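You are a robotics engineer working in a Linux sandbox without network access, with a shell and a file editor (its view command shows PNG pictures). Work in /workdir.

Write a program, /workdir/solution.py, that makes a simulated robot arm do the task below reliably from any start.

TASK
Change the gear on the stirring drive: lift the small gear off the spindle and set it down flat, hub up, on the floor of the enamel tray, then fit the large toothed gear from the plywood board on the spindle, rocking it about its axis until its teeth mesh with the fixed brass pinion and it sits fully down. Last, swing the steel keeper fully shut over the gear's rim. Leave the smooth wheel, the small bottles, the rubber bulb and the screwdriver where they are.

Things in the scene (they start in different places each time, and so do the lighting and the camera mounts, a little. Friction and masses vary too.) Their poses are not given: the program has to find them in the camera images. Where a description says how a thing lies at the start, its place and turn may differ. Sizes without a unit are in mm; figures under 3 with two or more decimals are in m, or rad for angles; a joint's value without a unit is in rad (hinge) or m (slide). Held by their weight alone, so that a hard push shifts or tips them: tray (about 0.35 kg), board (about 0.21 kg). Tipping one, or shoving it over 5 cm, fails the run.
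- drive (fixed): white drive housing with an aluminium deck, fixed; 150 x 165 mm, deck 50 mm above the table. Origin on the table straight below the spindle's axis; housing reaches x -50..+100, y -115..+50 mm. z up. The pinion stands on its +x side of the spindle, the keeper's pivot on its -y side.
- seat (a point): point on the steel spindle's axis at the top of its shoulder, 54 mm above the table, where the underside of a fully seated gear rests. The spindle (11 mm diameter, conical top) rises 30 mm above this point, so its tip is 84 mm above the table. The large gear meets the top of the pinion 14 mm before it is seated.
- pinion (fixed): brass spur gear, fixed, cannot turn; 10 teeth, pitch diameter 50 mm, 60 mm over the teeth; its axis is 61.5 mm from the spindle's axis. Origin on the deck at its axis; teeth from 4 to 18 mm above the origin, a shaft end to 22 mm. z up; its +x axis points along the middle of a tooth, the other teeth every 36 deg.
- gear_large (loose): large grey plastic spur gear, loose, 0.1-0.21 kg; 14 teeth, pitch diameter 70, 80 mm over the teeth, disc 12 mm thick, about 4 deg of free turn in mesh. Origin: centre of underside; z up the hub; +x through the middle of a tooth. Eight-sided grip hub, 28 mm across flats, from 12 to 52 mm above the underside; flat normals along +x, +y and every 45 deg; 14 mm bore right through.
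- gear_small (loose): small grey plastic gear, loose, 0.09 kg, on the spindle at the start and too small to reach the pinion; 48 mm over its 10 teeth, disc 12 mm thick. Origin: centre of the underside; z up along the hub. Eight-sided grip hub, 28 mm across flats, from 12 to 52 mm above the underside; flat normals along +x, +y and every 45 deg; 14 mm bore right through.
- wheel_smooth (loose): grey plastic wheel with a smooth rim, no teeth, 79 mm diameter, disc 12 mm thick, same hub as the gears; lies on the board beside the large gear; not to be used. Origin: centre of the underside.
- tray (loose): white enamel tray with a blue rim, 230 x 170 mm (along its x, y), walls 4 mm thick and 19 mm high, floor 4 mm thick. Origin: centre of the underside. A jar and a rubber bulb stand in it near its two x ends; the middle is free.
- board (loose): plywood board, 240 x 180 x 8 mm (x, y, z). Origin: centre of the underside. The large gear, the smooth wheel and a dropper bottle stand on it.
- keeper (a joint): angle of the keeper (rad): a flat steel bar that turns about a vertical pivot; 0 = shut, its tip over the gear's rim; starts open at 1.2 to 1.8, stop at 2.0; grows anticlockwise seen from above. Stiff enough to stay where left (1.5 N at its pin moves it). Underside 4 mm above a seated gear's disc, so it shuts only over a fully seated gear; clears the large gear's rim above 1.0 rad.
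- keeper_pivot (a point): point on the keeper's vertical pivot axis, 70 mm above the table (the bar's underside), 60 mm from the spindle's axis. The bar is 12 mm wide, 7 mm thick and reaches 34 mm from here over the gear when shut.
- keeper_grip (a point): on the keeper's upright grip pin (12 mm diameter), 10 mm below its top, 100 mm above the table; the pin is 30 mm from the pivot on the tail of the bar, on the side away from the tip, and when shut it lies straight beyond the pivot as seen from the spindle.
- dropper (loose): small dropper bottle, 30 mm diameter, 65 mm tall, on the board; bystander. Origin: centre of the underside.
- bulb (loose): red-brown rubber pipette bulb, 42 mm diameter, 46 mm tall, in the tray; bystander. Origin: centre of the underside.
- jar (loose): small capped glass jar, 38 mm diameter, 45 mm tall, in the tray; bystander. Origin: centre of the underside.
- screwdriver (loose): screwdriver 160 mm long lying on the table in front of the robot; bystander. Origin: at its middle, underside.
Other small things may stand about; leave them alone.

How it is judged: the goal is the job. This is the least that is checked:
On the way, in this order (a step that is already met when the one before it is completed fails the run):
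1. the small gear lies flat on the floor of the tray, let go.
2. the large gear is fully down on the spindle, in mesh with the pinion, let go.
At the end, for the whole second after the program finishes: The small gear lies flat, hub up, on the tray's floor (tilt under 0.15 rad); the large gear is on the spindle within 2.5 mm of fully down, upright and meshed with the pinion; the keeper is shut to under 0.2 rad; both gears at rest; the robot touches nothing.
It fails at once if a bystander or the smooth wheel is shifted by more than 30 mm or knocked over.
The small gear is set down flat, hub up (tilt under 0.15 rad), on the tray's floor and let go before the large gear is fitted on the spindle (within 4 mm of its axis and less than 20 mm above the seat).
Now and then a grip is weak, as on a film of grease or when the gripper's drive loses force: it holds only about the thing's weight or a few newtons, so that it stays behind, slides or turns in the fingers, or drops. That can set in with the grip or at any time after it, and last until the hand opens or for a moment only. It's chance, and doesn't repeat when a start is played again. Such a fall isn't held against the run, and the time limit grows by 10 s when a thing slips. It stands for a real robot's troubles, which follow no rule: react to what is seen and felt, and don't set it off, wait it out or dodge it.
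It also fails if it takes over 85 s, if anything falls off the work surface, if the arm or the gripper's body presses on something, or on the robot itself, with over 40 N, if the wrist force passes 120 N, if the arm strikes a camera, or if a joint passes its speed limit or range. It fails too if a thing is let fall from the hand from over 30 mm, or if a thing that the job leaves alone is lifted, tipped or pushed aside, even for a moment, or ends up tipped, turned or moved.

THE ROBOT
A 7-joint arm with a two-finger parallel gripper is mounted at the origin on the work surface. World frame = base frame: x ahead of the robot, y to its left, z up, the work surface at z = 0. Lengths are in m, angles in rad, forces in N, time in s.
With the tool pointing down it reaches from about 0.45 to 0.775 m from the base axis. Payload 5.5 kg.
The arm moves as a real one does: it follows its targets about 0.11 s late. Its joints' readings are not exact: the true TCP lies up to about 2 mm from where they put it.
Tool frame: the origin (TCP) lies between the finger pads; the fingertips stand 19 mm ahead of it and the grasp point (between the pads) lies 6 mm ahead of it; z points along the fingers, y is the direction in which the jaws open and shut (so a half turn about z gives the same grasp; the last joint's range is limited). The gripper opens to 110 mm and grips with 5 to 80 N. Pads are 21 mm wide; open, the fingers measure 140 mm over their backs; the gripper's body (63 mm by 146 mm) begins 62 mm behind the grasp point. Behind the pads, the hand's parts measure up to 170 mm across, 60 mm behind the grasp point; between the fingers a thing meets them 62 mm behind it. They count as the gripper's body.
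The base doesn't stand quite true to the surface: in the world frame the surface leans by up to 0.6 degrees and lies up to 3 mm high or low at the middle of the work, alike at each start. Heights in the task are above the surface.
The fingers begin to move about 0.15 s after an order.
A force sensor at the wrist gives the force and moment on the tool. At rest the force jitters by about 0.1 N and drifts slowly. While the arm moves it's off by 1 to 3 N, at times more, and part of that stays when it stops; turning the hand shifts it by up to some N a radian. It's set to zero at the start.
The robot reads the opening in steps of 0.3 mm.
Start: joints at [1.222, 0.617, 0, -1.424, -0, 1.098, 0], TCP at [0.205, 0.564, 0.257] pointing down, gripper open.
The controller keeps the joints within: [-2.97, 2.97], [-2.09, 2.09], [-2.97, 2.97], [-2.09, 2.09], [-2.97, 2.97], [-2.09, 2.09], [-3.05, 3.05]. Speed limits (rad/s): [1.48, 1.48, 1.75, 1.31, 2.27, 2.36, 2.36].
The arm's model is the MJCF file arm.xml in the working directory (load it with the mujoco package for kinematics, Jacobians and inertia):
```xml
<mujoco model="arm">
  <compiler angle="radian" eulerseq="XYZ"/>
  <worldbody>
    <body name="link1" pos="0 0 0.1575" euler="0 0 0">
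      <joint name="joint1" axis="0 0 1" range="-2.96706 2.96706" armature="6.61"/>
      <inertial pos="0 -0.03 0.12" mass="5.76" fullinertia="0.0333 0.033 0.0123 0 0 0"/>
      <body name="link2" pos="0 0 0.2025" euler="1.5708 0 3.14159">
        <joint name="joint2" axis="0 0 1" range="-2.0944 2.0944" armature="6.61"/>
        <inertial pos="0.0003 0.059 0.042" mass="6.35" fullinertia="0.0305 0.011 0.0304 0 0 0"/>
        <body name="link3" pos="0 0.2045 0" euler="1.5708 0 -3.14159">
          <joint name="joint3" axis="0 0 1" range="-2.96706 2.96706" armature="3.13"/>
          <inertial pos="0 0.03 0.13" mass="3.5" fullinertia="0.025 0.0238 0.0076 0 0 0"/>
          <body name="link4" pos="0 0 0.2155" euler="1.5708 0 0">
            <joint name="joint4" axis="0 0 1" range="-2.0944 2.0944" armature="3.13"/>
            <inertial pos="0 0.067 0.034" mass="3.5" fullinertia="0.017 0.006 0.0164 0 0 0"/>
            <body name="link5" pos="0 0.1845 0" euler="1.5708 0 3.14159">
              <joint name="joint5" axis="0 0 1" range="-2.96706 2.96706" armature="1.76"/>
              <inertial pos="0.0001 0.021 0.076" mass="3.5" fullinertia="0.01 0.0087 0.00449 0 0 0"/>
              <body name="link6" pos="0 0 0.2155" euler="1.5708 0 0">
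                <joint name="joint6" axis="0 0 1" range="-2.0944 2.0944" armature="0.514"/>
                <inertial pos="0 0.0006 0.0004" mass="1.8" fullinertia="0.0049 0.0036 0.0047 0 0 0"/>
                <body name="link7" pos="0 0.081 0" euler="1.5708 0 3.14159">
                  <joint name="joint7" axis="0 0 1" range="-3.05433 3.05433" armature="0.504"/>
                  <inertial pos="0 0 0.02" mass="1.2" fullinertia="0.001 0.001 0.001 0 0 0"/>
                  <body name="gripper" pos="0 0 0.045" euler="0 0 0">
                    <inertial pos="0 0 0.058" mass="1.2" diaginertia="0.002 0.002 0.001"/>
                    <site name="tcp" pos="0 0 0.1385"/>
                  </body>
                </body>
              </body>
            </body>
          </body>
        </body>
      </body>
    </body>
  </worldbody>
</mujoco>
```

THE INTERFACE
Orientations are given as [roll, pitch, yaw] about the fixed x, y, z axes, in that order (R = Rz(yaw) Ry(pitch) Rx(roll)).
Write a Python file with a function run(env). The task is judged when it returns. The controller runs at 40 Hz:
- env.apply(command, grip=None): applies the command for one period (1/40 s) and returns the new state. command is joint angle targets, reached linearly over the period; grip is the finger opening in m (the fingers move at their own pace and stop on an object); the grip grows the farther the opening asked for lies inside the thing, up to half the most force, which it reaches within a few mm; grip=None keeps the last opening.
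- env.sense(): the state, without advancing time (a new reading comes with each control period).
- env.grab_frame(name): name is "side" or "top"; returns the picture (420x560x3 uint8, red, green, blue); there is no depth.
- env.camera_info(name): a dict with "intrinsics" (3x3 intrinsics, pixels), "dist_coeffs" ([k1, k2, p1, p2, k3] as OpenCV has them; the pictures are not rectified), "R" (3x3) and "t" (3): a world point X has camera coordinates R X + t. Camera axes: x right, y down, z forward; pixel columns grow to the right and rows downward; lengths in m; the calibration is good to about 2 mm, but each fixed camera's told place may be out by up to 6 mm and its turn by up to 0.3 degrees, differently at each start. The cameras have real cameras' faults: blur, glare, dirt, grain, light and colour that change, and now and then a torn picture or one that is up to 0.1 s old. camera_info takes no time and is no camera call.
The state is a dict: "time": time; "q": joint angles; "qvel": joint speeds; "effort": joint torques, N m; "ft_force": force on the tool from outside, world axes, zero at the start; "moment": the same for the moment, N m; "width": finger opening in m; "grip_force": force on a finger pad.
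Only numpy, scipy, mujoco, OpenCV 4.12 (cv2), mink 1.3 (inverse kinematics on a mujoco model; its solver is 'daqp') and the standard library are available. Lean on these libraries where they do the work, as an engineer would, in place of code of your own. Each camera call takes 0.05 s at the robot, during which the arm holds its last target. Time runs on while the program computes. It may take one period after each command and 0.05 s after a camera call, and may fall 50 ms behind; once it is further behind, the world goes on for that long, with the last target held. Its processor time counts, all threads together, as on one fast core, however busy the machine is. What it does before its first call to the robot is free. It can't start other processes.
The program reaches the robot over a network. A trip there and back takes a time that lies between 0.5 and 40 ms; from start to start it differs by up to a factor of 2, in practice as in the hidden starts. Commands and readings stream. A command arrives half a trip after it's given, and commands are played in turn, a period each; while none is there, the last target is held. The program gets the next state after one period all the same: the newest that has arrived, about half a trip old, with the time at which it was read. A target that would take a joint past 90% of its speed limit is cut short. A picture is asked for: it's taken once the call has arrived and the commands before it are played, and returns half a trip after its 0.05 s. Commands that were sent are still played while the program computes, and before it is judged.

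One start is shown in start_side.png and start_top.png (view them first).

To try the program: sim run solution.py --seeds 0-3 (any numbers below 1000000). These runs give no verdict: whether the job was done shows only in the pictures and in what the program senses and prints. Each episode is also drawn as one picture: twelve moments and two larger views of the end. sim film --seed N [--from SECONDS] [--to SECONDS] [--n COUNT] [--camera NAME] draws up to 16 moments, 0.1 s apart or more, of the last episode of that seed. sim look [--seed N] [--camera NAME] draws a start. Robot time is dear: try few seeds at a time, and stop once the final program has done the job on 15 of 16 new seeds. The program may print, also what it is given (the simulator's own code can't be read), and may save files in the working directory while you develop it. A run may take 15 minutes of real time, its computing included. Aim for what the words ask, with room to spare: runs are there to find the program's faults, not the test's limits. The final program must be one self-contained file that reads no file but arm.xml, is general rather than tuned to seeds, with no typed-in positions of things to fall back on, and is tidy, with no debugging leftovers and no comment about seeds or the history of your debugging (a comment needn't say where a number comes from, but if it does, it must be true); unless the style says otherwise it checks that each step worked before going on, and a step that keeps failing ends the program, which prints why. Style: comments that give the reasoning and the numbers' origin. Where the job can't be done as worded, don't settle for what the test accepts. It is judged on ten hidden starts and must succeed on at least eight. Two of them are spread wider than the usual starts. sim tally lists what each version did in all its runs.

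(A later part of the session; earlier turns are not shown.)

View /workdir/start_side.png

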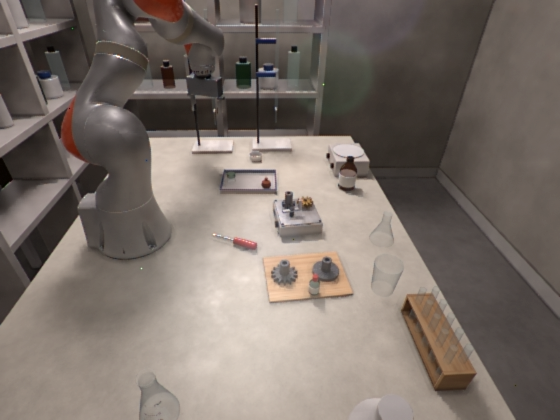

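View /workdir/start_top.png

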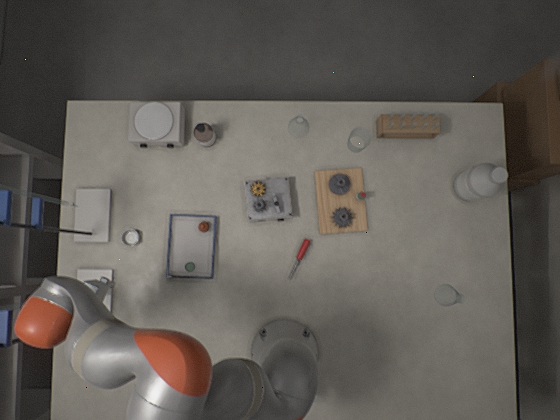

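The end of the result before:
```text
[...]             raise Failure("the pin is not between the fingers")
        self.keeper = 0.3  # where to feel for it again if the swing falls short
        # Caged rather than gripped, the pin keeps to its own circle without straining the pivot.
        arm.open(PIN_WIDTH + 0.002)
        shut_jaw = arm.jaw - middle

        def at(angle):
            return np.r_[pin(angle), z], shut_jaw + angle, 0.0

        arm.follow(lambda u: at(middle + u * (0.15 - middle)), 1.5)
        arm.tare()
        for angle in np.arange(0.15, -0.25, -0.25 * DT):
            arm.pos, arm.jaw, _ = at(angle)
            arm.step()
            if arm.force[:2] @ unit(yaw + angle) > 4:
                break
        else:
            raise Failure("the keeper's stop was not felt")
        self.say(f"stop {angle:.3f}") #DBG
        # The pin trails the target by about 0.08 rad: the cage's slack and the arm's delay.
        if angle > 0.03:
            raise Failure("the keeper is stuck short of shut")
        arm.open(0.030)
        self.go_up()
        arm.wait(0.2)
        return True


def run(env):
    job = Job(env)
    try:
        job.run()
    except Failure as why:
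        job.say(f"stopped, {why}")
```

```bash
cd /workdir; sed -n 325,620p dev/full.py
```

```bash
cd /workdir; sed -n 620,885p dev/full.py; cat dev/rec.py; sim tally | tail -40
```

```text

        def lookup(xy):
            cell = np.clip(np.rint((xy - corner) / self.STEP).astype(int), 0, last)
            return relief[cell[..., 0], cell[..., 1]]

        return lookup


# --------------------------------------------------------------------- finding a fallen gear

class Lie:
    """How a gear lies: the place of its middle, the height of its lowest point, and a vector
    `lean` that points where the hub leans and is as long as the angle from upright."""

    MIDDLE = 0.022
    CIRCLE = ring(1.0, 14)

    def __init__(self, gear, xy, lowest, lean=(0.0, 0.0)):
        self.lowest, self.angle, self.towards = lowest, np.hypot(*lean), bearing(lean)
        level, s, c = unit(self.towards), np.sin(self.angle), np.cos(self.angle)
        self.axis = np.array([s * level[0], s * level[1], c])
        circle = self.CIRCLE @ [[c * level[0], c * level[1], -s], [-level[1], level[0], 0]]
        # Rims of disc and hub. The disc's is taken half way up the teeth, as blur shows it.
        radii = np.array([gear.radius - 0.003] * 2 + [HUB_WIDTH / 2] * 2)[:, None, None]
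        rims = radii * circle + np.outer([0, DISC, DISC, HUB_TOP], self.axis)[:, None]
        self.origin = np.array([*(xy - self.MIDDLE * self.axis[:2]), lowest - rims[..., 2].min()])
        self.rims = (rims + self.origin).reshape(2, -1, 3)

    def draw(self, pic, mask, corner=0, zoom=1):
        """Fill the gear's silhouette into `mask`, a zoomed window of the picture."""
        pixels = (pic.pixels(self.rims[..., :2], self.rims[..., 2]) - corner + 0.5) * zoom - 0.5
        for part in np.rint(pixels * 16).astype(np.int32):
            cv2.fillConvexPoly(mask, cv2.convexHull(part), 1, shift=4)
        return mask


def gear_evidence(before, now, sample, taken, ignored):
    """Per pixel: positive where a gear-grey thing has come, negative where none has.

    In the picture `before`, `sample` is the lie of a gear that shows how dark gears are, and
    `taken` that of the sought gear, which is painted out.
    """
    def covered(lie, grow):
        mask = lie.draw(before, np.zeros(before.light.shape, np.uint8))
        return cv2.dilate(mask, np.ones((2 * grow + 1,) * 2, np.uint8))

    def change(old, new):
        # Lamp flicker lays bands over the rows; gears are too small to move a row's median.
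        difference = new - cv2.inpaint(old * 50, covered(taken, 3), 3, cv2.INPAINT_NS) / 50
        return difference - np.median(difference, axis=1, keepdims=True)

    def against_table(channel):
        return channel - (cv2.medianBlur(np.uint8(np.clip(channel * 30 + 60, 0, 255)), 81) / 30 - 2)

    lighter, warmer = change(before.light, now.light), change(before.warm, now.warm)
    shade = max(-np.mean(against_table(before.light)[covered(sample, 0) > 0]), 0.3)
    changed = np.clip((abs(lighter) + 1.5 * abs(warmer)) / 0.25, 0, 1)
    # Hiding the wood's warmth counts like darkness; a shadow does not hide it.
    dark = np.clip((np.maximum(-warmer, 0) - against_table(now.light)) / (0.8 * shade), 0, 1)
    # A fall may jog the tray, whose blue rim and red bulb then change too; gears have no colour.
    tint = blur(now.warm - np.median(now.at(now.warm, work_area(0.03), 0.0)), 0.7)
    grey = np.clip((0.55 - abs(tint)) / 0.25, 0, 1)
    # A gear's outline is sharper than a shadow's: reward the dark side of every new edge.
    edge = np.clip(2 * (blur(now.light, 2) - now.light) / shade, -0.25, 0.25)
    # Dark before and dark now says little either way, so it costs less than plain table does.
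    evidence = 0.25 * dark + grey * changed * (0.25 + 0.5 * dark + edge) - 0.45
    for lie in ignored:
        evidence[covered(lie, 3) > 0] = -0.1
    return evidence.astype(np.float32)


def find_gear(layout, views, gear, taken, ignored, refuted=()):
    """Fit the gear's silhouette and bore to what has changed in both views. A shadow can pass
    for part of a gear in one view, but hardly in two. Lies like those `refuted` are marked down."""
    sample = Lie(LARGE, layout.large, BOARD_Z)
    evidence = [gear_evidence(old, new, sample, taken, ignored)
                for old, new in zip(layout.views, views)]
    pits = [blur(pic.light, 2.5) - blur(pic.light, 0.6) for pic in views]
    highest, lowest = layout.heights(gear.radius), layout.heights(0.012, cv2.erode)
    area = work_area(0.005)
    area = area[(np.linalg.norm(area, axis=-1) > 0.3) & (np.linalg.norm(area, axis=-1) < 0.85)]
    blobs = sum(pic.at(blur(image, gear.radius / 0.006), area, lowest(area) + 0.02) * weight
                for pic, image, weight in zip(layout.views, evidence, (1, 0.5)))
    xy, = peaks(blobs, area)

    def lie_of(x, y, z, *lean):
        xy = np.array([x, y])  # it neither floats nor sinks into what is under it
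        return Lie(gear, xy, np.clip(z, lowest(xy), highest(xy)), lean or (0.0, 0.0))

    zoom, reach, windows = 3, 36, []
    for pic, image, pit in zip(layout.views, evidence, pits):
        middle = np.rint(pic.pixels(xy, lowest(xy) + 0.02))
        patch = cv2.getRectSubPix(image, (2 * reach + 1,) * 2, tuple(middle))
        # Count in upright silhouettes, so that a near and a far camera weigh the same.
        size = max(lie_of(*xy, 0).draw(pic, np.zeros_like(image, np.uint8)).sum(), 1) * zoom ** 2
        sight = -pic.info["R"].T @ pic.info["t"] - [*xy, 0]
        windows.append((pic, middle - reach, cv2.resize(patch, None, fx=zoom, fy=zoom) / size,
                        pit, sight / np.linalg.norm(sight)))

    def score(values):
        lie = lie_of(*values)
        total = -0.15 * sum(lie.axis @ wrong.axis > 0.85 and wrong.angle > 0.2
                            and np.linalg.norm(lie.origin - wrong.origin) < 0.015 for wrong in refuted)
        for pic, corner, patch, pit, sight in windows:
            total += np.vdot(lie.draw(pic, np.zeros_like(patch), corner, zoom), patch)
            facing = lie.axis @ sight
            bore = lie.origin + (HUB_TOP if facing > 0 else 0) * lie.axis
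            depth = cv2.getRectSubPix(pit, (1, 1), tuple(pic.pixels(bore[:2], bore[2])))[0, 0]
            total += 0.12 * abs(facing) * np.tanh(depth / 0.25)
        return total

    # Place it roughly for each of many leans, then let the best few settle in all five variables.
    on_side = np.pi / 2 + np.arctan2(gear.radius - HUB_WIDTH / 2, HUB_TOP - DISC)
    start, steps = [*xy, lowest(xy) + 0.002], [0.008, 0.008, 0.008]
    rough = []
    for lean in np.vstack([ring(0.5, 6), ring(1.2, 10), ring(on_side, 12), ring(on_side + 0.4, 10)]):
        place, quality = maximise(lambda place: score([*place, *lean]), start, steps, 30)
        rough.append((quality, [*place, *lean]))
    upright, quality = maximise(score, start, steps, 100)
    # Upright and on its side are the only ways to rest unpropped; other leans must fit better.
    fits = [(upright, quality + 0.08)]
    for guess in [[*upright, 0, 0]] + [guess for _, guess in sorted(rough, reverse=True)[:6]]:
        fits.append(maximise(score, guess, [0.004, 0.004, 0.006, 0.2, 0.2], 200))
        if np.hypot(*fits[-1][0][3:]) > 1.4:
            values, quality = maximise(lambda v: score([*v[:2], 0, *on_side * unit(v[2])]),
                                       [*guess[:2], bearing(guess[3:])], [0.004, 0.004, 0.2], 80)
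            fits.append(([*values[:2], 0, *on_side * unit(values[2])], quality + 0.08))
    values, quality = max(fits, key=lambda fit: fit[1])
    print('fits',[(round(float(q),2),round(float(np.hypot(*v[3:])),2) if len(v)>3 else 0) for v,q in fits], np.round(values,3)) #DBG
    if quality < 0.3:  # a clear view in both cameras scores over 1
        raise Failure(f"the {gear.name} is not to be seen")
    return lie_of(*values)


# ----------------------------------------------------------------------------------- the arm

def hand_rotation(jaw, tilt):
    """Fingers down, jaws opening along the heading `jaw`, then tipped about that line so that
    the wrist leans by `tilt` towards the heading jaw - 90 degrees."""
    y, down = np.r_[unit(jaw), 0], np.array([0, 0, -1.0])
    z = np.cos(tilt) * down + np.sin(tilt) * np.cross(y, down)
    return np.c_[np.cross(y, z), y, z]


def hand_points(opening):
    """Points on fingers, body and wrist, in the tool's axes, from between the fingertips.
    Fingers and body have the task's sizes; the wrist is taken for a 140 mm cylinder."""
    fingers = [(x, side * (opening / 2 + y), -z) for x in (-0.0105, 0, 0.0105) for side in (-1, 1)
               for y in (0, 0.015) for z in (0, 0.02, 0.04, 0.06)]
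    body = [(x, y, -z) for x in (-0.032, 0, 0.032) for y in np.linspace(-0.085, 0.085, 13)
            for z in (0.073, 0.10, 0.13)]
    wrist = [(x, y, -z) for x, y in ring(0.07, 16) for z in (0.19, 0.24, 0.29)]
    return np.array(fingers + body + wrist)


def ease(u):
    """Half-cosine progress; its peak speed is pi / 2 and its peak acceleration pi^2 / 2."""
    return (1 - np.cos(np.pi * u)) / 2


def beyond(value, band):
    """The part of `value` that exceeds a dead band."""
    return value - np.clip(value, -band, band)


class Arm:
    """Cartesian control. `pos` is the target for the point between the fingertips."""

    def __init__(self, env):
        self.env, self.state, self.data = env, env.sense(), mujoco.MjData(MODEL)
        self.ik = mink.Configuration(MODEL, self.state["q"])
        self.limits = [mink.ConfigurationLimit(MODEL, min_distance_from_limits=0.015)]
        reach = mink.FrameTask("tcp", "site", 1.0, 0.3, lm_damping=1e-3)
        # The spare joint (the third) is held near zero, which keeps the elbow up.
        elbow = mink.PostureTask(MODEL, [0, 0, 0.02, 0, 0, 0, 0])
        elbow.set_target(np.zeros(7))
        self.tasks = reach, elbow
        self.pos, self.jaw = self.measure()
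        self.tilt, self.opening = 0.0, 0.110
        self.holding = self.slackened = False
        self.tare(0)

    @property
    def force(self):
        return self.state["ft_force"] - self.offset[:3]

    @property
    def twist(self):
        return self.state["moment"][2] - self.offset[5]

    @property
    def width(self):
        return self.state["width"]

    def weak(self):
        """A sound grip presses with 40 N."""
        return self.state["grip_force"] < 15

    def measure(self):
        """Fingertip point and jaw heading from the joint readings."""
        self.data.qpos[:] = self.state["q"]
        mujoco.mj_kinematics(MODEL, self.data)
        tcp = self.data.site("tcp")
        R = tcp.xmat.reshape(3, 3)
        return tcp.xpos + TIP_AHEAD * R[:, 2], bearing(R[:, 1])

    def solve(self, pos, jaw, tilt, rounds):
        R = hand_rotation(jaw, tilt)
        self.tasks[0].set_target(mink.SE3.from_rotation_and_translation(
            mink.SO3.from_matrix(R), pos - TIP_AHEAD * R[:, 2]))
        for _ in range(rounds):
            speeds = mink.solve_ik(self.ik, self.tasks, DT, "daqp", 1e-8, limits=self.limits)
            self.ik.integrate_inplace(speeds, DT)
        return self.ik.q

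    def step(self):
        self.state = self.env.apply(self.solve(self.pos, self.jaw, self.tilt, 2), self.opening)
        self.slackened |= self.weak()
        if self.holding and self.width < HUB_WIDTH - 0.006:
            self.holding = False
            raise Failure("the gear slipped out of the fingers")

    def wait(self, seconds):
        for _ in range(round(seconds / DT)):
            self.step()

    def tare(self, settle=0.15):
        """Zero the force sensor, whose offset changes with every large move."""
        self.wait(settle)
        readings = []
        for _ in range(4):
            self.step()
            readings.append(np.r_[self.state["ft_force"], self.state["moment"]])
        self.offset = np.mean(readings, axis=0)

    def headings(self, jaw, xy, then=0.0):
        """`jaw` give or take half turns, least wrist motion first, leaving the last joint room
        for a further turn by `then`."""
        square = bearing(xy) + np.pi / 2  # the heading with the last joint at zero
        now = self.jaw - bearing(self.pos) - np.pi / 2
        turns = wrap(jaw - square, np.pi) + np.pi * np.array([-1, 0, 1])
        turns = turns[(abs(turns) < 2.7) & (abs(turns + then) < 2.7)]
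        return square + turns[np.argsort(abs(turns - now))]

    def path(self, xy=None, z=None, jaw=None, tilt=None, bulge=0.0):
        """u -> (pos, jaw, tilt) for u from 0 to 1: an arc round the base, which never cuts inside
        the arm's least reach, pushed outwards by `bulge` half way."""
        xy = self.pos[:2] if xy is None else xy
        a = np.array([np.hypot(*self.pos[:2]), bearing(self.pos), self.pos[2], self.jaw, self.tilt])
        given = np.hypot(*xy), bearing(xy), z, jaw, tilt
        b = np.array([old if new is None else new for old, new in zip(a, given)])

        def point(u):
            radius, angle, height, heading, tipped = a + u * (b - a)
            radius += 4 * bulge * u * (1 - u)
            return np.array([*radius * unit(angle), height]), heading, tipped

        return point

    def rehearse(self, path):
        """Joint angles at eight steps along a path, or None if the arm can't keep to it."""
        knots, misses = [self.ik.q], []
        for u in np.linspace(0.125, 1, 8):
            knots.append(self.solve(*path(u), 4))
            misses.append(abs(self.tasks[0].compute_error(self.ik)) / ([0.004] * 3 + [0.05] * 3))
        self.ik.update(knots[0])
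        return np.array(knots) if np.max(misses) < 1 else None

    def reaches(self, pos, jaw, tilt):
        knots = self.rehearse(self.path(pos[:2], pos[2], jaw, tilt))
        # A straight wrist (sixth joint near zero) would spin the joints on either side of it.
        return knots is not None and (knots[-1, 5] > 0.3 or not tilt)

    def follow(self, path, least_time=0.15, until=None):
        """Run a path at up to 80% of the joints' speed limits and 1.5 m/s^2, or 1 m/s^2 with a
        gear in the hand. Returns True if `until()` cut it short."""
        knots = self.rehearse(path)
        if knots is None:
            raise Failure(f"the place {np.round(path(1)[0], 3)} is out of reach")
        joint_time = np.pi / 2 * np.max(8 * abs(np.diff(knots, axis=0)) / JOINT_SPEEDS) / 0.8
        accel = 1.0 if self.holding else 1.5
        hand_time = np.pi * np.sqrt(np.linalg.norm(path(1)[0] - self.pos) / (2 * accel))
        count = int(np.ceil(max(least_time, joint_time, hand_time) / DT))
        most = 25 + np.linalg.norm(self.force)
        for i in range(1, count + 1):
            self.pos, self.jaw, self.tilt = path(ease(i / count))
            self.step()
            if np.linalg.norm(self.force) > most:
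                # Readings are about six periods behind the target: go back to before the bump.
                self.pos, self.jaw, self.tilt = path(ease(max(i - 8, 0) / count))
                self.wait(0.3)
                raise Failure("the hand ran into something")
            if until and until():
                return True
        return False
```

```text

    def move(self, xy=None, z=None, jaw=None, tilt=None):
        self.follow(self.path(xy, z, jaw, tilt))

    def open(self, width):
        self.holding, self.opening = False, width
        for _ in range(30):
            self.step()
            if abs(self.width - width) < 0.0015:
                break

    def close(self, width):
        """Grip something `width` thick, slowly enough to push it into place. If something else
        or nothing is there, let go again and return False."""
        before = self.opening
        while self.opening > width - 0.010:
            self.opening -= 0.05 * DT
            self.step()
        self.wait(0.2)  # the fingers' own delay
        if width - 0.002 < self.width < width + 0.004:
            return True
        self.open(max(before, self.width + 0.006))
        return False

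    def give_way(self):
        """Yield to a sideways force. The arm gives about 1 mm per 10 N and answers 0.15 s late,
        so 0.5 mm/s per N is about as brisk as stays steady."""
        self.pos[:2] += np.clip(0.0005 * beyond(self.force[:2], 1.5), -0.008, 0.008) * DT

    def touch(self, lowest, expected, comply=False, direction=np.array([0, 0, -1.0])):
        """Lower the hand until something carries it. Returns that height, or None at `lowest`.

        A hard stop peaks at about 3 N per mm/s, so the hand goes at 22 mm/s where it should
        meet nothing, and at 11 mm/s below the height `expected`.
        """
        patience = round(4 / DT) if comply else 0
        while self.pos[2] > lowest:
            # A push more sideways than up is the spindle's cone: stop sinking and slide off it.
            sideways = np.linalg.norm(self.force[:2])
            deflected = patience > 0 and sideways > max(3.0, 0.6 * self.force[2])
            patience -= deflected
            if not deflected:
                self.pos += direction * (0.022 if self.pos[2] > expected else 0.011) * DT
            if comply:
                self.give_way()
                self.jaw += np.clip(0.5 * beyond(self.twist, 0.06), -0.15, 0.15) * DT
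            if self.force @ direction < -5 and not deflected:
                # Take back the lead that the target has on the arm.
                self.pos += direction * ((self.measure()[0] - self.pos) @ direction)
                self.wait(0.15)
                return self.pos[2]
            self.step()
        return None

    def feel_wall(self, direction, travel):
        """Creep sideways until stopped. Returns how far along `direction` that was, or None."""
        for _ in range(int(travel / (0.008 * DT))):
            self.pos[:2] += direction * 0.008 * DT
            self.step()
            if self.force[:2] @ direction < -5:
                self.pos[:2] = self.measure()[0][:2]
                return self.pos[:2] @ direction
        return None

    def centre_in_play(self):
        """Go to the middle of a held gear's play on the spindle, along the jaws' line.
        Returns the play, or None if there is no spindle in the bore."""
        start, along = self.pos[:2].copy(), unit(self.jaw)
        ahead = self.feel_wall(along, 0.008)
        behind = None if ahead is None else self.feel_wall(-along, 0.010)
        if behind is None:
            self.move(start)
            return None
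        self.move(start + along * ((ahead - behind) / 2 - start @ along))
        return ahead + behind


# ----------------------------------------------------------------------------------- the job

class Job:
    """Each step does what the state of things calls for next and returns True once it has
    checked that its goal is met, so that the same code serves first tries and retries."""

    def __init__(self, env):
        self.env, self.arm = env, Arm(env)
        self.home = self.arm.pos.copy(), self.arm.jaw
        self.layout = self.views = self.small_lie = None
        self.large = None  # (place, floor height) of the large gear while it is known to stand
        self.keeper = 1.5  # the middle of the angles that the keeper may have
        self.refuted = []  # lies that a failed grip has shown to be wrong
        self.spindle = self.seated = None  # fingertip place over the spindle, and on a seated disc
        self.shift, self.rise = np.zeros(2), 0.0  # from the camera's world to the arm's
        self.held_at = self.held_lean = 0.0  # grasp point up the gear's axis; gear's lean less hand's

    def say(self, text):
        print(f"{self.arm.state['time']:5.1f} s  {text}")

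    def persist(self, goal, step, *args):
        failures = 0
        for _ in range(12):
            try:
                if step(*args):
                    return self.say(f"done: {goal}")
            except Failure as why:
                self.say(f"{goal}: {why}")
                failures += 1
                if failures == 4:
                    break
        raise Failure(f"gave up on: {goal}")

    def run(self):
        self.persist("see the layout", self.survey)
        self.persist("feel the spindle's x", self.centre_on_spindle, 0.0)
        self.persist("feel the spindle's y", self.centre_on_spindle, np.pi / 2)
        self.persist("feel the seat's height", self.measure_seat)
        self.persist("small gear into the tray", self.move_small)
        self.persist("large gear onto the spindle", self.fit_large)
        self.persist("shut the keeper", self.shut_keeper)

    # Getting about

    def look(self):
        return [Picture([self.env.grab_frame(name) for _ in range(count)], self.env.camera_info(name))
                for name, count in (("top", 6), ("side", 4))]

    def survey(self):
        self.layout = Layout(*self.look())
        self.large, self.spindle = (self.layout.large, BOARD_Z), self.layout.drive[:2]
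        self.say(f"nudge {self.layout.views[1].nudge}") #DBG
        return True

    def clear_height(self):
        """A gear held askew hangs up to 60 mm below the fingertips."""
        return TRAVEL_Z + (0.04 if self.arm.holding and self.held_lean else 0.0)

    def go_up(self):
        if self.arm.pos[2] < self.clear_height() - 0.002 or self.arm.tilt:
            self.arm.move(z=self.clear_height(), tilt=0.0)

    def go_over(self, xy, jaw):
        self.go_up()
        self.arm.move(xy, self.clear_height(), jaw)

    def carry(self, gear, xy, jaw):
        """Like go_over, but bowed away from the bystanders, on which the gear might drop."""
        self.go_up()

        def cost(bulge):
            path = self.arm.path(xy, bulge=bulge)
            track = np.array([path(u)[0][:2] for u in np.linspace(0, 1, 30)]) - self.shift
            overlap = sum(np.maximum(gear.radius + r + 0.02 - np.linalg.norm(track - at, axis=1), 0)
                          for at, r, _ in self.layout.bystanders)
            reach = np.linalg.norm(track, axis=1)
            strays = bulge != 0 and (reach.min() < 0.44 or reach.max() > 0.73)
            return overlap.mean() + 0.02 * abs(bulge) + strays

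        bulge = min((0, -0.03, 0.03, -0.06, 0.06), key=cost)
        self.arm.follow(self.arm.path(xy, self.clear_height(), jaw, bulge=bulge))

    def over_spindle(self):
        return np.linalg.norm(self.arm.pos[:2] - self.spindle) < 0.007

    def roomiest(self, options, opening):
        """Of (grasp point, jaw, tilt, dislike) options, the reachable one that leaves the hand
        most room. Returns (fingertip point, jaw, tilt)."""
        arm, points = self.arm, hand_points(opening)
        near, wide = self.layout.heights(0.003), self.layout.heights(0.012)
        ranked = []
        for grasp, jaw, tilt, dislike in options:
            R = hand_rotation(jaw, tilt)
            tips = grasp + PAD_BEHIND * R[:, 2]
            hand = points @ R.T + tips
            # Fingertips that would dip into the floor just stop on it; that is no collision.
            z = np.maximum(hand[:, 2], grasp[2] - 0.008)
            overlap = np.max(near(hand[:, :2]) - z, initial=0)
            cost = overlap + 0.2 * np.max(wide(hand[:, :2]) - z, initial=0) + dislike
            ranked.append((cost, overlap, tips + [*self.shift, self.rise], jaw, tilt))
        for _, overlap, tips, jaw, tilt in sorted(ranked, key=lambda option: option[0]):
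            if overlap < 0.02 and all(arm.reaches(end, jaw, tilt) for end in (
                    tips, tips + (0, 0, 0.045), tips - 0.06 * hand_rotation(jaw, tilt)[:, 2])):
                self.say(f"hand: overlap {overlap:.3f} jaw {jaw:.2f} tilt {tilt:.2f}") #DBG
                return tips, jaw, tilt
        raise Failure("there is no room for the hand")

    # Finding the spindle by touch

    def centre_on_spindle(self, turn):
        """Centre the hand on the small gear's hub along one of the drive's axes."""
        arm = self.arm
        # The camera may be 20 mm out; after the first axis, only across it.
        arm.opening = 0.068 if turn else 0.078
        if arm.pos[2] > PIN_TOP:
            self.go_over(self.spindle, arm.headings(self.layout.drive[2], self.spindle, np.pi / 2)[0])
            arm.move(z=KEEPER_TOP + 0.012)
        arm.open(arm.opening)
        # Turning anticlockwise keeps both fingers out of the quarter where the keeper's pin is.
        arm.move(jaw=arm.jaw + wrap(self.layout.drive[2] + turn - arm.jaw - 0.5, np.pi) + 0.5)
        arm.tare()
        along = unit(arm.jaw)
        for _ in range(round(7 / DT)):
            # The hub can't come to the fingers, so the hand goes where the first one is pushed.
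            push = arm.force[:2] @ along
            arm.pos[:2] += along * np.clip(0.0008 * beyond(push, 0.5), -0.012, 0.012) * DT
            if abs(push) < 4:
                arm.opening -= (0.05 if arm.opening > 0.062 else 0.028) * DT
            arm.step()
            if arm.opening < HUB_WIDTH - 0.008:
                break
        arm.wait(0.15)
        if arm.width < HUB_WIDTH - 0.002:
            raise Failure("the small gear's hub is not where the camera saw it")
        # The play is 3 mm, and feels like nearly 4 through the fingers' give. If the grip
        # slackens, even for a moment, the gear shifts in it and the middle comes out wrong.
        arm.slackened = False
        play = arm.centre_in_play()
        self.say(f"play {play and play*1e3}") #DBG
        if arm.slackened or play is None or not 0.003 < play < 0.005:
            raise Failure("the spindle was not felt clearly through the grip")
        self.spindle = arm.pos[:2].copy()
        self.shift = self.spindle - self.layout.drive[:2]
        return True

    def measure_seat(self):
        """Both gears' discs are 12 mm thick, so the small one shows what fully down feels like."""
        arm, told = self.arm, SEAT_Z + DISC
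        arm.open(AROUND_HUB)
        arm.move(z=told + HEIGHT_DOUBT)
        arm.tare()
        self.seated = arm.touch(told - HEIGHT_DOUBT, told + 0.005)
        if self.seated is None:
            raise Failure("the small gear's disc can't be felt")
        self.rise = self.seated - told
        self.say(f"shift {np.round(self.shift*1e3,1)} rise {self.rise*1e3:.1f}") #DBG
        return True

    def feel_disc(self, then=0.0):
        """Height above fully down of a gear on the spindle, by resting the open fingers on its
        disc; None if there is none. The jaws lie along the drive's y, clear of the pinion."""
        arm = self.arm
        arm.open(AROUND_HUB)
        jaw = arm.headings(self.layout.drive[2] + np.pi / 2, self.spindle, then)[0]
        arm.move(self.spindle, arm.pos[2] + 0.002, jaw)
        arm.tare()
        z = arm.touch(self.seated - 0.003, self.seated + 0.018)
        self.say(f"disc {z and (z-self.seated)*1e3}") #DBG
        # On the pinion it stands 14 mm high; anything well above that is not threaded on.
        return None if z is None or z > self.seated + 0.020 else z - self.seated

    # Picking up and setting down

    def grip_hub(self):
        """From resting on a disc, grip the hub. False if it is not between the fingers."""
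        arm = self.arm
        arm.move(z=arm.pos[2] + GRIP_GAP)
        arm.holding = arm.close(HUB_WIDTH)
        self.held_at, self.held_lean = DISC + GRIP_GAP + PAD_BEHIND, 0.0
        self.say(f"gripped {arm.holding} {arm.width:.4f} {arm.state['grip_force']:.1f}") #DBG
        return arm.holding

    def lift(self):
        """Lift straight up. If the pads' force fails, put the gear back at once instead of
        carrying it off, and return False."""
        arm, start = self.arm, self.arm.pos[2]
        if not arm.follow(arm.path(z=self.clear_height()), until=arm.weak):
            return True
        self.say("the grip is weak: putting the gear back")
import pickle,time,numpy as np
class Rec:
    def __init__(s,env): s.env=env; s.log=[]; s.frames=[]; s.notes=[]
    def apply(s,q,grip=None):
        st=s.env.apply(q,grip); s.log.append(dict(st,cmd=np.array(q),grip=grip)); return st
    def sense(s): return s.env.sense()
    def grab_frame(s,n):
        f=s.env.grab_frame(n); s.frames.append((s.env.sense()['time'],n,f)); return f
    def camera_info(s,n): return s.env.camera_info(n)
    def save(s):
        info={n:s.env.camera_info(n) for n in('top','side')}
        name='data/run_%06d.pkl'%(abs(info['top']['t'][0])*1e7%1e6); print('log',name)
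        pickle.dump(dict(log=s.log,frames=s.frames,info=info),open(name,'wb'))
versions 1-6: 37 runs
version 7, dev.py: 2 runs, on seeds 1,16; peak wrist force 28 N, highest fall 0 mm, largest shift of a thing to be left alone 0 mm
version 8, drop.py: 4 runs, on seeds 20-23; peak wrist force 33 N, highest fall 99 mm, largest shift of a thing to be left alone 6 mm
version 9, drop.py: 4 runs, on seeds 22-25; peak wrist force 37 N, highest fall 102 mm, largest shift of a thing to be left alone 126 mm
version 10, drop.py: 4 runs, on seeds 26-29; peak wrist force 39 N, highest fall 110 mm, largest shift of a thing to be left alone 5 mm
version 11, dev.py: 4 runs, on seeds 30-33; peak wrist force 32 N, highest fall 0 mm, largest shift of a thing to be left alone 0 mm
version 12, drop.py: 2 runs, on seeds 34-35; peak wrist force 45 N, highest fall 25 mm, largest shift of a thing to be left alone 0 mm
version 13, drop.py: 2 runs, on seeds 36-37; peak wrist force 33 N, highest fall 95 mm, largest shift of a thing to be left alone 0 mm
version 14, drop.py: 1 runs, on seeds 38; peak wrist force 64 N, highest fall 1 mm, largest shift of a thing to be left alone 0 mm
version 15, drop.py: 1 runs, on seeds 39; peak wrist force 22 N, highest fall 0 mm, largest shift of a thing to be left alone 0 mm
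version 16, drop.py: 2 runs, on seeds 35,40; peak wrist force 41 N, highest fall 38 mm, largest shift of a thing to be left alone 0 mm
version 17, drop.py: 1 runs, on seeds 41; peak wrist force 25 N, highest fall 16 mm, largest shift of a thing to be left alone 0 mm
version 18, solution.py as it stands: 16 runs, on seeds 1001-1016; peak wrist force 42 N, highest fall 0 mm, largest shift of a thing to be left alone 0 mm
```

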